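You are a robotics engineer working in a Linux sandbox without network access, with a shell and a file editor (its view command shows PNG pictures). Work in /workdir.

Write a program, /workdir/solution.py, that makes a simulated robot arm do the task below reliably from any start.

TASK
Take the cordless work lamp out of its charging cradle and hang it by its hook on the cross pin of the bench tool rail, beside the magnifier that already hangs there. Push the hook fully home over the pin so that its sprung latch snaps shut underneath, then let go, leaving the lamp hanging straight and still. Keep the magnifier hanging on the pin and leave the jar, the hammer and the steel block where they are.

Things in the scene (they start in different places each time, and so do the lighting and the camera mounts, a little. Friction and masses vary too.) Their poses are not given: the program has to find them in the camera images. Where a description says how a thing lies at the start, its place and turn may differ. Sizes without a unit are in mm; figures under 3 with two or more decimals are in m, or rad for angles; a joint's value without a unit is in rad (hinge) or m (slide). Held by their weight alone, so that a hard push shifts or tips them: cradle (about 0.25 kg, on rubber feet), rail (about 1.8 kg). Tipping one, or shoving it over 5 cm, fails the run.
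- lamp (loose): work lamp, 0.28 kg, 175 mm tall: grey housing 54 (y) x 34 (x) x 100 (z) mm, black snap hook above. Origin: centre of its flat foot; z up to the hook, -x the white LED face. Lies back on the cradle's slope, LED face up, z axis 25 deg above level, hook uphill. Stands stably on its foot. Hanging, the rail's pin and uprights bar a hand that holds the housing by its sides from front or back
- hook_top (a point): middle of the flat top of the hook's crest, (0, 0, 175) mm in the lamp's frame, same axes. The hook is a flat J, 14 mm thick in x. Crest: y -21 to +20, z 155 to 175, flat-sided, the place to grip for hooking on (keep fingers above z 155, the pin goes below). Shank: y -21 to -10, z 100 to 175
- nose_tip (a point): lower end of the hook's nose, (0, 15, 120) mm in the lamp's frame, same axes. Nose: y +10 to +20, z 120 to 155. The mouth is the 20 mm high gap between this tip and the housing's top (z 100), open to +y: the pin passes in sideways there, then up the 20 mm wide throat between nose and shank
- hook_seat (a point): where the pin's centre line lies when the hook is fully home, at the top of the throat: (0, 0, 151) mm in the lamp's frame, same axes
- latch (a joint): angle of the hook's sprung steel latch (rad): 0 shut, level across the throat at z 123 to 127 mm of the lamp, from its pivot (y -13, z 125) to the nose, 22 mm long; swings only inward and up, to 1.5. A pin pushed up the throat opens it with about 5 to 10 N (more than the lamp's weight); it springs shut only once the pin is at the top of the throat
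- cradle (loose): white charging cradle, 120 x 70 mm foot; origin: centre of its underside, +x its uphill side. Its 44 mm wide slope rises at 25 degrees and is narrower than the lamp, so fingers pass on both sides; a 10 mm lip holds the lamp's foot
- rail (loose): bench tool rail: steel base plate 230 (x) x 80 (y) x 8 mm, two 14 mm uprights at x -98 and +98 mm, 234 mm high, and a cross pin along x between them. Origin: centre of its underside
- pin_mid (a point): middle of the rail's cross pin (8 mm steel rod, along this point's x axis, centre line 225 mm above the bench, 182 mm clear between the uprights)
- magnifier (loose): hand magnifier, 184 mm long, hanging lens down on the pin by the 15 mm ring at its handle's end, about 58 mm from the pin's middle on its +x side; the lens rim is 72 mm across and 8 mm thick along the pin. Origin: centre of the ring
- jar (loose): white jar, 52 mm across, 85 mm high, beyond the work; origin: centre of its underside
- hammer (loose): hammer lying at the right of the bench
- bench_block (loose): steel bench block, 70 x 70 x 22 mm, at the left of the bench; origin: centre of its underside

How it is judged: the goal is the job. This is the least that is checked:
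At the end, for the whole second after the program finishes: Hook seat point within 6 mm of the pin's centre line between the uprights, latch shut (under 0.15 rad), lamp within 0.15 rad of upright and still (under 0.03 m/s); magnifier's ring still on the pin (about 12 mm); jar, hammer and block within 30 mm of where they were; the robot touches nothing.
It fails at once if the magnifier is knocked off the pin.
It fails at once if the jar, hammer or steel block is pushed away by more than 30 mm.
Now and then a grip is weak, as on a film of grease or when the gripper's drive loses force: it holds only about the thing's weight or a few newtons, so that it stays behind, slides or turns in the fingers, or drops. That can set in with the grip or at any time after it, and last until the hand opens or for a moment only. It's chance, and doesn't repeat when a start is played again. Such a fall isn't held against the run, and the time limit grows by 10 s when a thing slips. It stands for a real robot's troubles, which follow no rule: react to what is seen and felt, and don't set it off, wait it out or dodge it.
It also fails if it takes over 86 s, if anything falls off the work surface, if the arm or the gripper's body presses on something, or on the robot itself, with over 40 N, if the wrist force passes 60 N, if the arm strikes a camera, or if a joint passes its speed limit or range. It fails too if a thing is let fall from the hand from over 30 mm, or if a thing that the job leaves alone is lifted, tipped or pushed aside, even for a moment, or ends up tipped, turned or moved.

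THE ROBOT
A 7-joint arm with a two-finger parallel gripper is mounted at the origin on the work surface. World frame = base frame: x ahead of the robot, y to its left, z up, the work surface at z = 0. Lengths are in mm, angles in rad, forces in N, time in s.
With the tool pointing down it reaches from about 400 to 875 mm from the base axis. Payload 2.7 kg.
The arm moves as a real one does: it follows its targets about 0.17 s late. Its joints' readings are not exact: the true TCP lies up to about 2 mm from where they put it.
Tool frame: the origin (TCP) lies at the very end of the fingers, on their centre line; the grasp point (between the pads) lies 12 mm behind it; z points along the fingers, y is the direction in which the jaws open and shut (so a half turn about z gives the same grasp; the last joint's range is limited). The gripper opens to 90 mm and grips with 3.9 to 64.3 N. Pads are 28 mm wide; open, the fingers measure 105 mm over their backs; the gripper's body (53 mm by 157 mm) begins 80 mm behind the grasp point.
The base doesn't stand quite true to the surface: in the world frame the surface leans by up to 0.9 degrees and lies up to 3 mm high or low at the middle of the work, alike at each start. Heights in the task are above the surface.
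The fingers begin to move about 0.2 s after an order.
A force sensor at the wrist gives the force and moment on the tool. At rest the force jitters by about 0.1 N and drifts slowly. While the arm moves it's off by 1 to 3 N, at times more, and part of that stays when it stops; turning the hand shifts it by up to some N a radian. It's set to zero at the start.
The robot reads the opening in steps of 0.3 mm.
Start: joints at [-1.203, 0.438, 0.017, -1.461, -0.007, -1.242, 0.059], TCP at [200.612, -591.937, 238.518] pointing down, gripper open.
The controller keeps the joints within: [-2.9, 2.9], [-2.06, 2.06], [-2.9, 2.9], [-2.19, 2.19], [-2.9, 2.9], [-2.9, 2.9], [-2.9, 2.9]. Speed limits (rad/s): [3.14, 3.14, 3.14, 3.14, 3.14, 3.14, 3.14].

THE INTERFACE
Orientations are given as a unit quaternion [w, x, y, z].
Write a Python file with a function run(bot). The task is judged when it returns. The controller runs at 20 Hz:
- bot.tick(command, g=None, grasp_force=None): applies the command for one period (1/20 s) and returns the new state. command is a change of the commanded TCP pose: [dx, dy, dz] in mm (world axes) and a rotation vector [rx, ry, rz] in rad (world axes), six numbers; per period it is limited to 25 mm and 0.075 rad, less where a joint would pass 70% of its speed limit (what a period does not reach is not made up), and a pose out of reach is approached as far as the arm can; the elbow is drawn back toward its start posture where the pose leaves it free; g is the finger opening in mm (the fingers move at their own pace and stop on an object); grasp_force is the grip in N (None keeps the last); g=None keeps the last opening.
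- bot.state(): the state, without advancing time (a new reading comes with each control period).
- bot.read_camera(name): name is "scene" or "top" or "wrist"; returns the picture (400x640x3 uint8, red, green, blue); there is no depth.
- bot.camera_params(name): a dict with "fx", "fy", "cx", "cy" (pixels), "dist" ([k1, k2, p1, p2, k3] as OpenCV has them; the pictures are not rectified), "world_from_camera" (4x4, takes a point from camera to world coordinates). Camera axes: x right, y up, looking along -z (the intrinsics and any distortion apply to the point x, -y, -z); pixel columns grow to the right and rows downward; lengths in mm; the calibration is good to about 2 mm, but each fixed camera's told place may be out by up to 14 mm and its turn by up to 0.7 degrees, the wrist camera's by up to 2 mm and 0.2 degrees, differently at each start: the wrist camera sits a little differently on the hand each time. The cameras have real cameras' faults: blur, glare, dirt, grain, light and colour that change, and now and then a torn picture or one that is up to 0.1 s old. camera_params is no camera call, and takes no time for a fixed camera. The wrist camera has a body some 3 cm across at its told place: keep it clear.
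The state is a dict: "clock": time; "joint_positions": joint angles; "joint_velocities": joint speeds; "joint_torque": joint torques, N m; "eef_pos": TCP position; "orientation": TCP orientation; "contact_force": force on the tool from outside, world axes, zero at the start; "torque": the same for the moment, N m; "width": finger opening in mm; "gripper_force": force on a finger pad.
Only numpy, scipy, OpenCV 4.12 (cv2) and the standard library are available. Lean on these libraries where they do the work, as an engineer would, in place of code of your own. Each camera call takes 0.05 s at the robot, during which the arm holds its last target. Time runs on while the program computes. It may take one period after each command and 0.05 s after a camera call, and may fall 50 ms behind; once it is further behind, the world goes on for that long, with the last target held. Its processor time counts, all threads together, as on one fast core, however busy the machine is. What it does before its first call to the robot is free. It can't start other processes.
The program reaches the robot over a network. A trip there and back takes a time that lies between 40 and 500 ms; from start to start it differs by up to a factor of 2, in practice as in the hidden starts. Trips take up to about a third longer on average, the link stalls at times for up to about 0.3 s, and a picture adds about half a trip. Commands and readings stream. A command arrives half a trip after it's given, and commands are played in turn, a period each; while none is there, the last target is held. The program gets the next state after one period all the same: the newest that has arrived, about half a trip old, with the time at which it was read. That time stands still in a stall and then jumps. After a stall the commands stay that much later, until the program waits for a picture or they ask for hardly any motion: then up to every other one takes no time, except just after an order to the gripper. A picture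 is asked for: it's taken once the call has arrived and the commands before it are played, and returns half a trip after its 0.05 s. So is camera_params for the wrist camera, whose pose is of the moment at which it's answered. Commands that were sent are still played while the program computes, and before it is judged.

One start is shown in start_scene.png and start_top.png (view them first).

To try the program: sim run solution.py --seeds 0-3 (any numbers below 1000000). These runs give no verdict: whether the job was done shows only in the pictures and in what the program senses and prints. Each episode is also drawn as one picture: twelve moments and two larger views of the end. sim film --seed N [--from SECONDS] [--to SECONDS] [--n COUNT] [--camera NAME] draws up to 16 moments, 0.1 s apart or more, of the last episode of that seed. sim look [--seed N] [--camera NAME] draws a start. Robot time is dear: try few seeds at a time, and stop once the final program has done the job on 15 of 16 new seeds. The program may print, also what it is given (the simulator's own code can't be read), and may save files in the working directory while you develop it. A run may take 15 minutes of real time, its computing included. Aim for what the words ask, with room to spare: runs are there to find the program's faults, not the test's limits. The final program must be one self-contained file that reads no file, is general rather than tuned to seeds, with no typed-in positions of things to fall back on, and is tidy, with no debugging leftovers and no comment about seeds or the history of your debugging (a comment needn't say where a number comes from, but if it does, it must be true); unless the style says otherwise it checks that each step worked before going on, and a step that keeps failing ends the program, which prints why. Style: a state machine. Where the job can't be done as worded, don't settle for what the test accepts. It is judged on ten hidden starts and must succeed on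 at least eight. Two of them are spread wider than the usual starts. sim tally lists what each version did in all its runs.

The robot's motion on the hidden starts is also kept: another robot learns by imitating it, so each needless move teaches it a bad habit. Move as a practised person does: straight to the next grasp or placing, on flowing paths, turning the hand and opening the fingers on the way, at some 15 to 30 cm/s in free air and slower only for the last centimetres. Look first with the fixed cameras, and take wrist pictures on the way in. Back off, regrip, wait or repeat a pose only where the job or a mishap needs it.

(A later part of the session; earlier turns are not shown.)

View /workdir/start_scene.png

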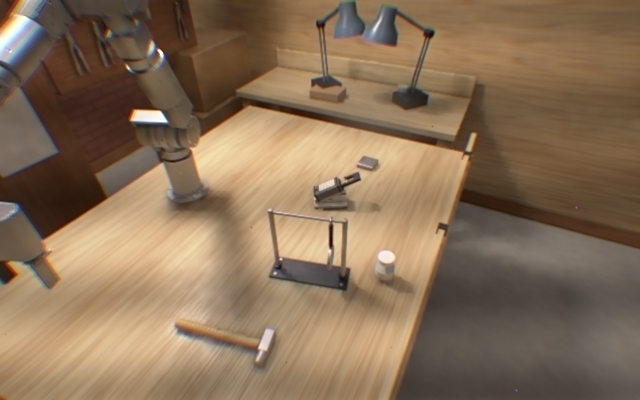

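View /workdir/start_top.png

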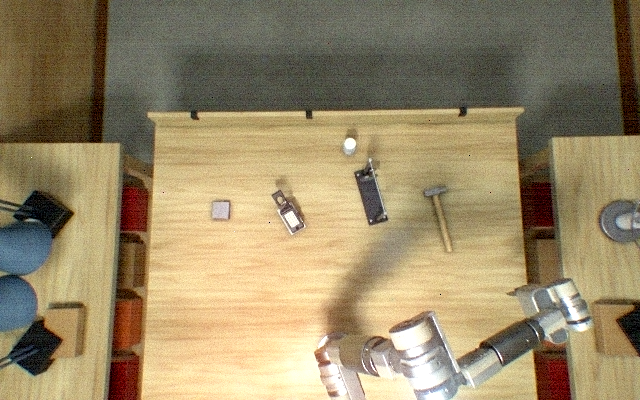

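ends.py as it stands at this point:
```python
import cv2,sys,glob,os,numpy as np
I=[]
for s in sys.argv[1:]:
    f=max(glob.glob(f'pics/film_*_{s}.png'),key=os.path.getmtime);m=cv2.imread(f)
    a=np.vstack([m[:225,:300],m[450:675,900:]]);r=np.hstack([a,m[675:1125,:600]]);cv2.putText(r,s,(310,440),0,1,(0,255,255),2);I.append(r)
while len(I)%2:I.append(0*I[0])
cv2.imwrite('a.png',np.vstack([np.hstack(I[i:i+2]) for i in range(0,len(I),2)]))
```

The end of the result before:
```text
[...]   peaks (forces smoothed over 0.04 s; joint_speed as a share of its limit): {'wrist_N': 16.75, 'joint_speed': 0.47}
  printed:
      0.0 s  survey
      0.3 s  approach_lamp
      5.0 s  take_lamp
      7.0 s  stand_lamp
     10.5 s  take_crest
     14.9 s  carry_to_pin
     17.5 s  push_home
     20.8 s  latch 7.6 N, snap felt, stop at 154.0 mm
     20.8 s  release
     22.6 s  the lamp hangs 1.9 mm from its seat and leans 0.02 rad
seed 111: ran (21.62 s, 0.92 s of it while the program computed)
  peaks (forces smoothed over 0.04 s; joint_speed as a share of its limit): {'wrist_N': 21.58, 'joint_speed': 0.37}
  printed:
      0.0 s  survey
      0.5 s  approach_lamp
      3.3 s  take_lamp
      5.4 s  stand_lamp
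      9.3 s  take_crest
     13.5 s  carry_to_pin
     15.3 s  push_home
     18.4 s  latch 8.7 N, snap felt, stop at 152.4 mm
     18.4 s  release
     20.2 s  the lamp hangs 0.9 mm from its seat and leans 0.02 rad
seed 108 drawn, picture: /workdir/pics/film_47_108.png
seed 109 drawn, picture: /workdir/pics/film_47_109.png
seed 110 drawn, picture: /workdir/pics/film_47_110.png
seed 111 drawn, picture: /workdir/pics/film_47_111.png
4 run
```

```bash
cd /workdir && sim run solution.py --seeds 112-115; python3 ends.py 108 109 110 111 112 113 114 115
```

View /workdir/a.png

```text
seed 112: ran (28.75 s, 1.42 s of it while the program computed)
  peaks (forces smoothed over 0.04 s; joint_speed as a share of its limit): {'wrist_N': 22.18, 'joint_speed': 0.43}
  printed:
      0.0 s  survey
      0.3 s  approach_lamp
      3.6 s  take_lamp
      5.6 s  stand_lamp
      6.6 s  the lamp slipped out of the fingers
      6.6 s  recover
      7.4 s  find_lamp
      9.7 s  take_lamp
     12.6 s  stand_lamp
     16.6 s  take_crest
     21.0 s  carry_to_pin
     23.2 s  push_home
     25.7 s  latch 8.9 N, snap felt, stop at 147.3 mm
     25.7 s  release
     27.4 s  the lamp hangs 0.7 mm from its seat and leans 0.02 rad
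seed 113: ran (22.18 s, 0.76 s of it while the program computed)
  peaks (forces smoothed over 0.04 s; joint_speed as a share of its limit): {'wrist_N': 22.75, 'joint_speed': 0.48}
  printed:
      0.0 s  survey
      0.4 s  approach_lamp
      3.9 s  take_lamp
      5.9 s  stand_lamp
      9.8 s  take_crest
     14.2 s  carry_to_pin
     16.3 s  push_home
     19.2 s  latch 10.0 N, snap felt, stop at 150.1 mm
     19.2 s  release
     20.8 s  the lamp hangs 1.2 mm from its seat and leans 0.03 rad
seed 114: ran (24.68 s, 1.02 s of it while the program computed)
  peaks (forces smoothed over 0.04 s; joint_speed as a share of its limit): {'wrist_N': 18.27, 'joint_speed': 0.48}
  printed:
      0.0 s  survey
      0.4 s  approach_lamp
      5.0 s  take_lamp
      7.0 s  stand_lamp
     10.9 s  take_crest
     15.2 s  carry_to_pin
     17.8 s  push_home
     21.4 s  latch 8.1 N, snap felt, no stop at 155.3 mm
     21.4 s  release
     23.3 s  the lamp hangs 1.5 mm from its seat and leans 0.02 rad
seed 115: ran (23.27 s, 0.72 s of it while the program computed)
  peaks (forces smoothed over 0.04 s; joint_speed as a share of its limit): {'wrist_N': 24.56, 'joint_speed': 0.48}
  printed:
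      0.0 s  survey
      0.4 s  approach_lamp
      4.6 s  take_lamp
      6.6 s  stand_lamp
     10.4 s  take_crest
     14.7 s  carry_to_pin
     17.3 s  push_home
     20.2 s  latch 7.8 N, snap felt, stop at 151.6 mm
     20.2 s  release
     21.9 s  the lamp hangs 1.6 mm from its seat and leans 0.02 rad
seed 112 drawn, picture: /workdir/pics/film_51_112.png
seed 113 drawn, picture: /workdir/pics/film_51_113.png
seed 114 drawn, picture: /workdir/pics/film_51_114.png
seed 115 drawn, picture: /workdir/pics/film_51_115.png
4 run
```

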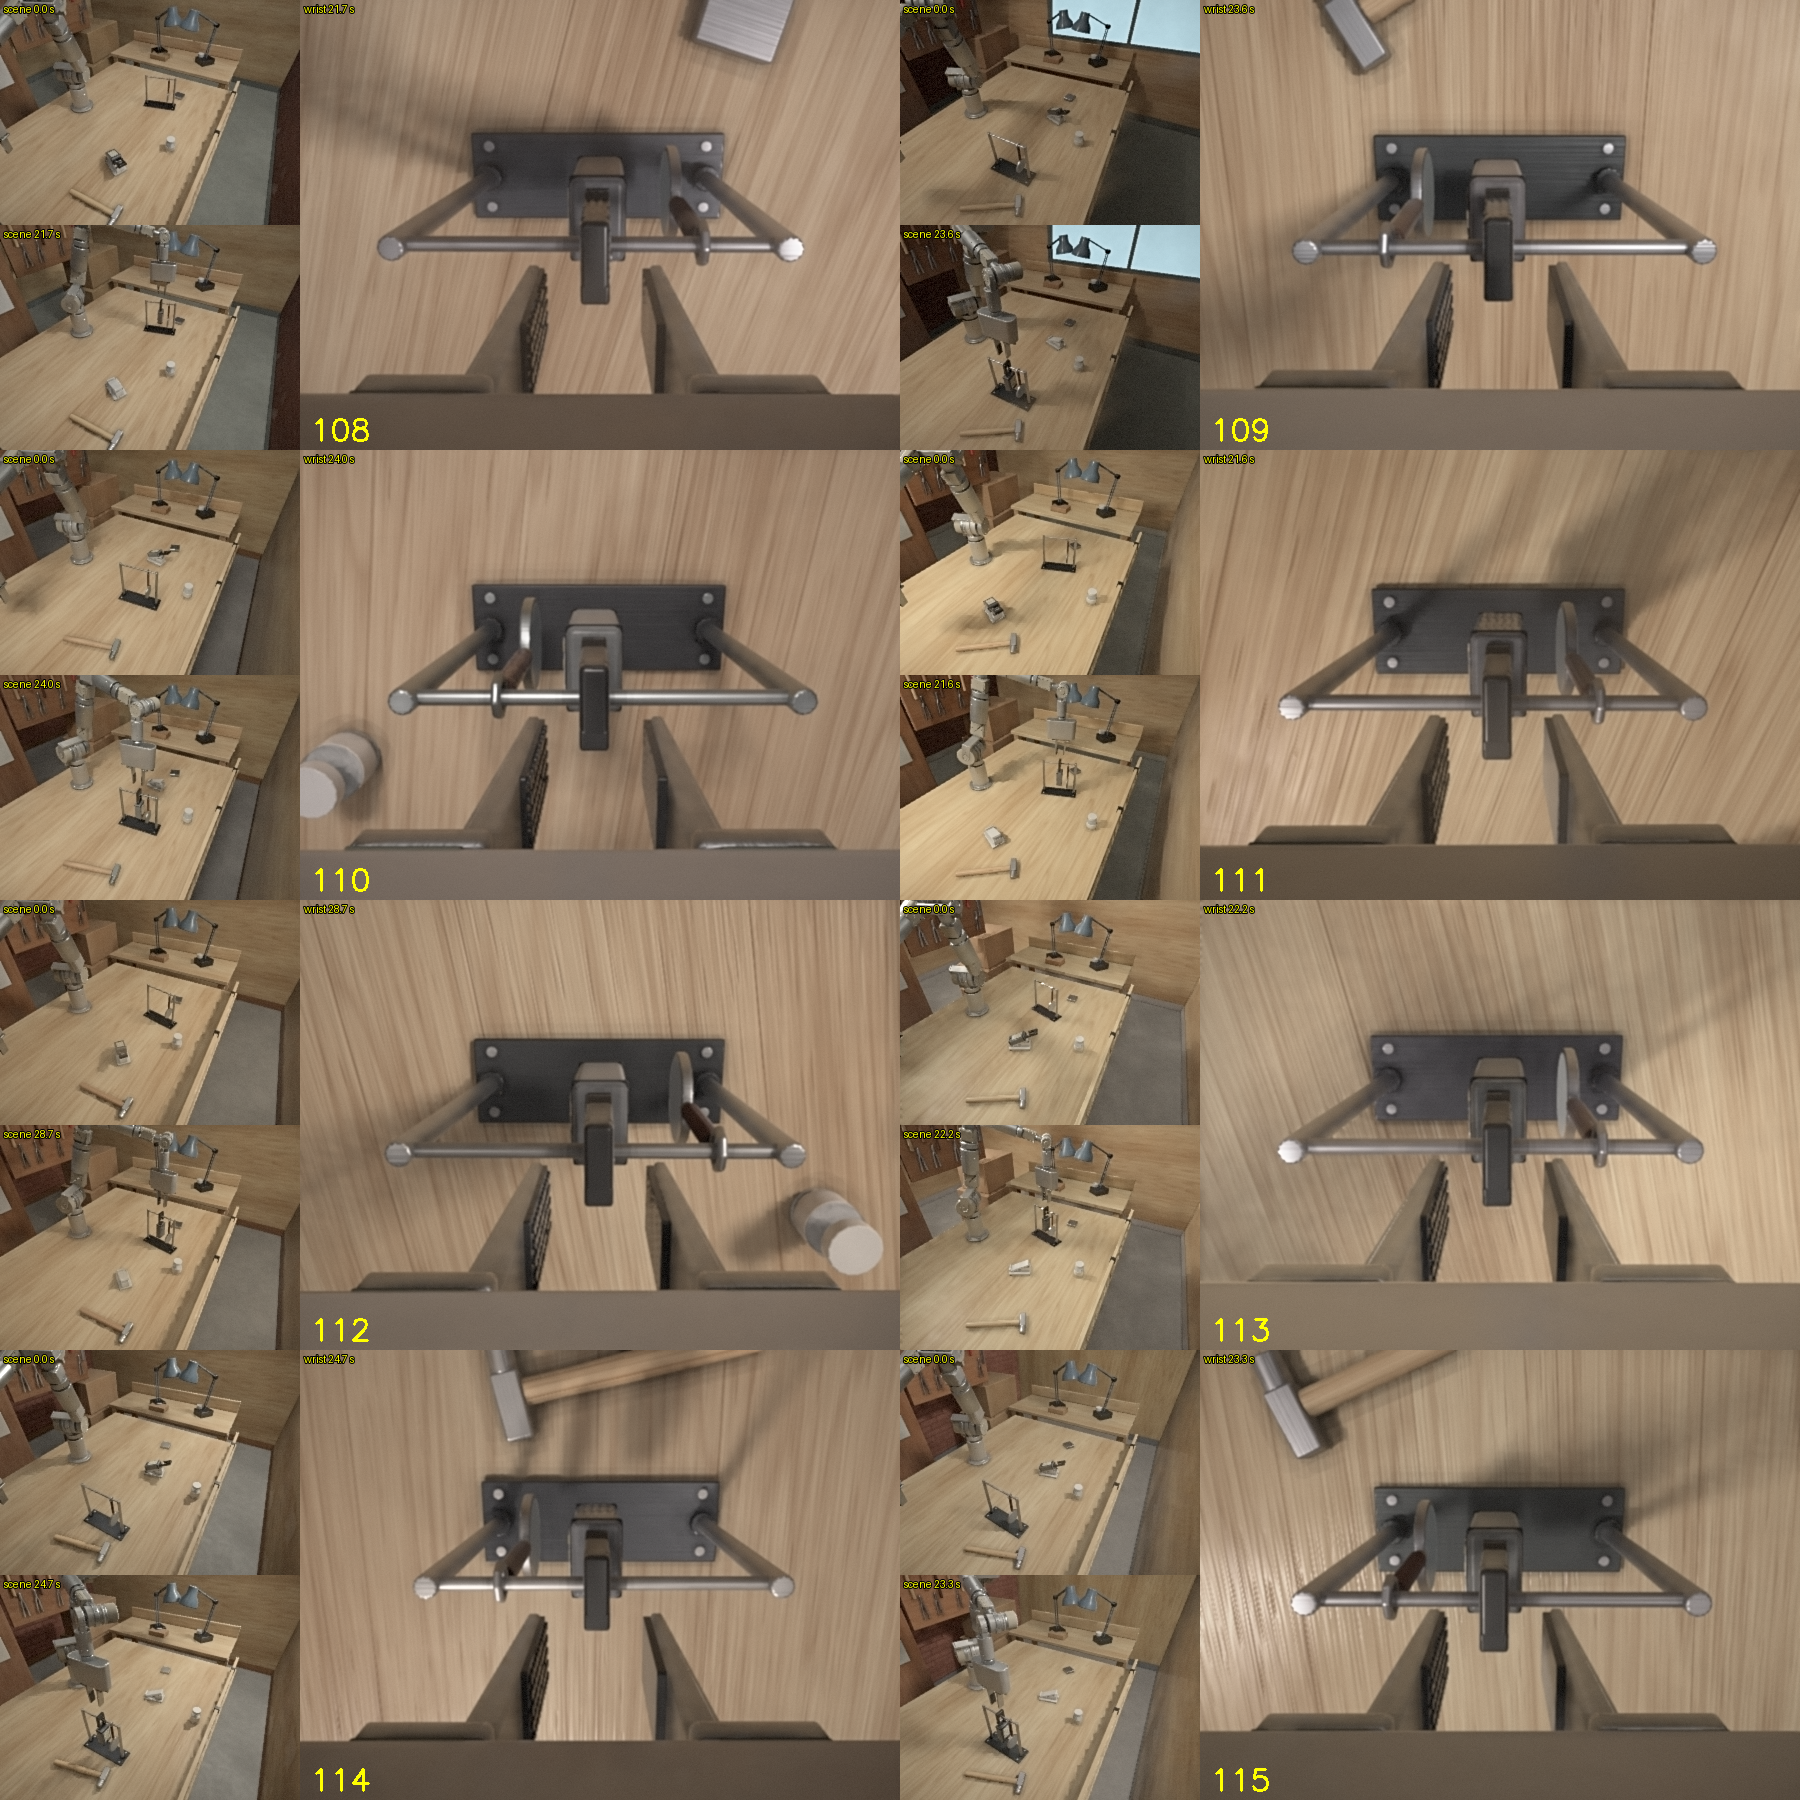

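```bash
cd /workdir && sim film --seed 112 --from 4.8 --to 8.1 --n 12 --camera wrist; sim run solution.py --seeds 116-119
```

```text
picture: /workdir/pics/part_2_112.png
seed 116: ran (21.81 s, 0.79 s of it while the program computed)
  peaks (forces smoothed over 0.04 s; joint_speed as a share of its limit): {'wrist_N': 22.85, 'joint_speed': 0.38}
  printed:
      0.0 s  survey
      0.3 s  approach_lamp
      3.9 s  take_lamp
      5.8 s  stand_lamp
      9.6 s  take_crest
     14.0 s  carry_to_pin
     15.8 s  push_home
     18.8 s  latch 9.3 N, snap felt, stop at 151.4 mm
     18.8 s  release
     20.4 s  the lamp hangs 1.4 mm from its seat and leans 0.03 rad
seed 117: ran (20.95 s, 0.8 s of it while the program computed)
  peaks (forces smoothed over 0.04 s; joint_speed as a share of its limit): {'wrist_N': 16.84, 'joint_speed': 0.34}
  printed:
      0.0 s  survey
      0.3 s  approach_lamp
      3.7 s  take_lamp
      5.6 s  stand_lamp
      9.3 s  take_crest
     13.6 s  carry_to_pin
     15.5 s  push_home
     17.9 s  latch 8.3 N, snap felt, stop at 145.5 mm
     17.9 s  release
     19.6 s  the lamp hangs 2.4 mm from its seat and leans 0.04 rad
seed 118: ran (24.25 s, 0.79 s of it while the program computed)
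  peaks (forces smoothed over 0.04 s; joint_speed as a share of its limit): {'wrist_N': 23.42, 'joint_speed': 0.49}
  printed:
      0.0 s  survey
      0.4 s  approach_lamp
      4.9 s  take_lamp
      6.9 s  stand_lamp
     11.2 s  take_crest
     15.8 s  carry_to_pin
     18.4 s  push_home
     21.2 s  latch 8.3 N, snap felt, stop at 150.7 mm
     21.2 s  release
     22.8 s  the lamp hangs 1.3 mm from its seat and leans 0.02 rad
seed 119: ran (21.97 s, 0.8 s of it while the program computed)
  peaks (forces smoothed over 0.04 s; joint_speed as a share of its limit): {'wrist_N': 14.92, 'joint_speed': 0.46}
  printed:
      0.0 s  survey
      0.4 s  approach_lamp
      4.0 s  take_lamp
      6.0 s  stand_lamp
      9.6 s  take_crest
     14.1 s  carry_to_pin
     16.0 s  push_home
     18.8 s  latch 7.7 N, snap felt, stop at 150.5 mm
     18.8 s  release
     20.6 s  the lamp hangs 1.3 mm from its seat and leans 0.03 rad
seed 116 drawn, picture: /workdir/pics/film_55_116.png
seed 117 drawn, picture: /workdir/pics/film_55_117.png
seed 118 drawn, picture: /workdir/pics/film_55_118.png
seed 119 drawn, picture: /workdir/pics/film_55_119.png
4 run
```

View /workdir/pics/part_2_112.png

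```bash
cd /workdir && sim run solution.py --seeds 120-123; python3 ends.py 116 117 118 119 120 121 122 123
```

View /workdir/a.png

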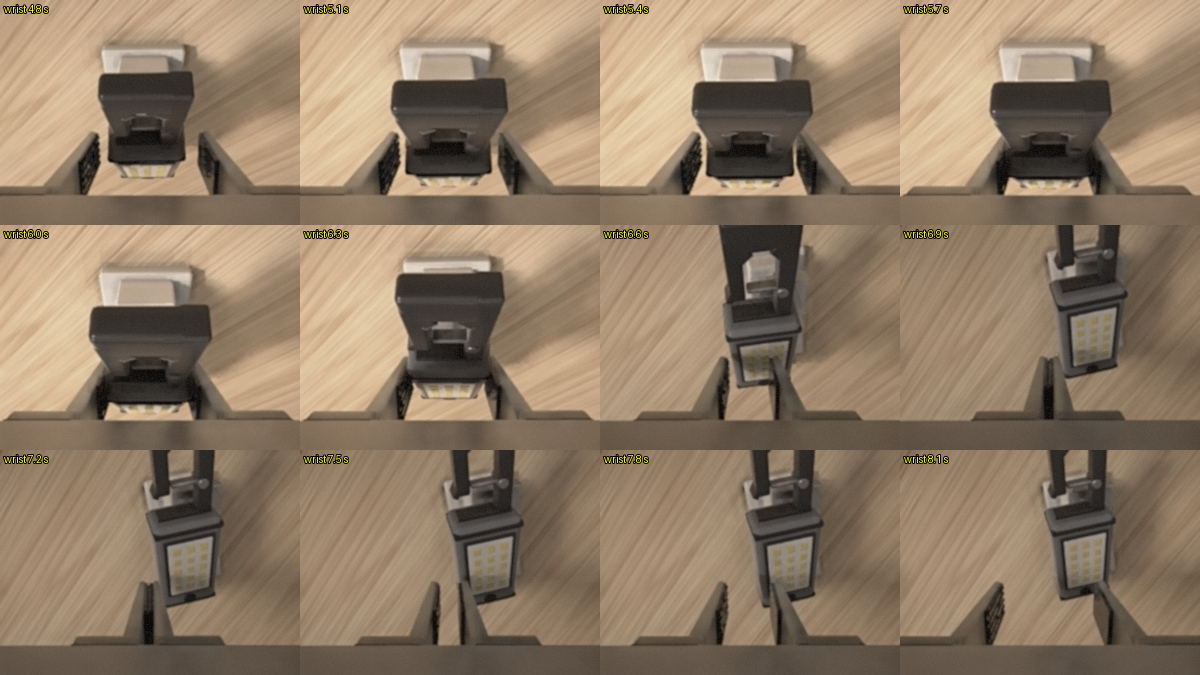

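```text
seed 120: ran (22.4 s, 0.77 s of it while the program computed)
  peaks (forces smoothed over 0.04 s; joint_speed as a share of its limit): {'wrist_N': 20.49, 'joint_speed': 0.47}
  printed:
      0.0 s  survey
      0.4 s  approach_lamp
      3.2 s  take_lamp
      5.2 s  stand_lamp
      9.1 s  take_crest
     13.8 s  carry_to_pin
     16.1 s  push_home
     19.1 s  latch 7.9 N, snap felt, stop at 150.4 mm
     19.1 s  release
     21.0 s  the lamp hangs 1.1 mm from its seat and leans 0.03 rad
seed 121: ran (21.41 s, 0.77 s of it while the program computed)
  peaks (forces smoothed over 0.04 s; joint_speed as a share of its limit): {'wrist_N': 17.18, 'joint_speed': 0.37}
  printed:
      0.0 s  survey
      0.4 s  approach_lamp
      3.5 s  take_lamp
      5.4 s  stand_lamp
      9.0 s  take_crest
     13.5 s  carry_to_pin
     15.5 s  push_home
     18.4 s  latch 9.9 N, snap felt, stop at 150.0 mm
     18.4 s  release
     20.0 s  the lamp hangs 1.0 mm from its seat and leans 0.02 rad
seed 122: ran (21.76 s, 0.77 s of it while the program computed)
  peaks (forces smoothed over 0.04 s; joint_speed as a share of its limit): {'wrist_N': 21.02, 'joint_speed': 0.46}
  printed:
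      0.0 s  survey
      0.4 s  approach_lamp
      3.4 s  take_lamp
      5.5 s  stand_lamp
      9.1 s  take_crest
     13.7 s  carry_to_pin
     15.6 s  push_home
     18.6 s  latch 8.6 N, snap felt, stop at 149.4 mm
     18.6 s  release
     20.4 s  the lamp hangs 0.8 mm from its seat and leans 0.04 rad
seed 123: ran (24.01 s, 0.76 s of it while the program computed)
  peaks (forces smoothed over 0.04 s; joint_speed as a share of its limit): {'wrist_N': 19.82, 'joint_speed': 0.48}
  printed:
      0.0 s  survey
      0.3 s  approach_lamp
      5.0 s  take_lamp
      7.0 s  stand_lamp
     10.5 s  take_crest
     14.9 s  carry_to_pin
     17.9 s  push_home
     21.0 s  latch 8.7 N, snap felt, stop at 153.3 mm
     21.0 s  release
     22.6 s  the lamp hangs 1.6 mm from its seat and leans 0.02 rad
seed 120 drawn, picture: /workdir/pics/film_59_120.png
seed 121 drawn, picture: /workdir/pics/film_59_121.png
seed 122 drawn, picture: /workdir/pics/film_59_122.png
seed 123 drawn, picture: /workdir/pics/film_59_123.png
4 run
```

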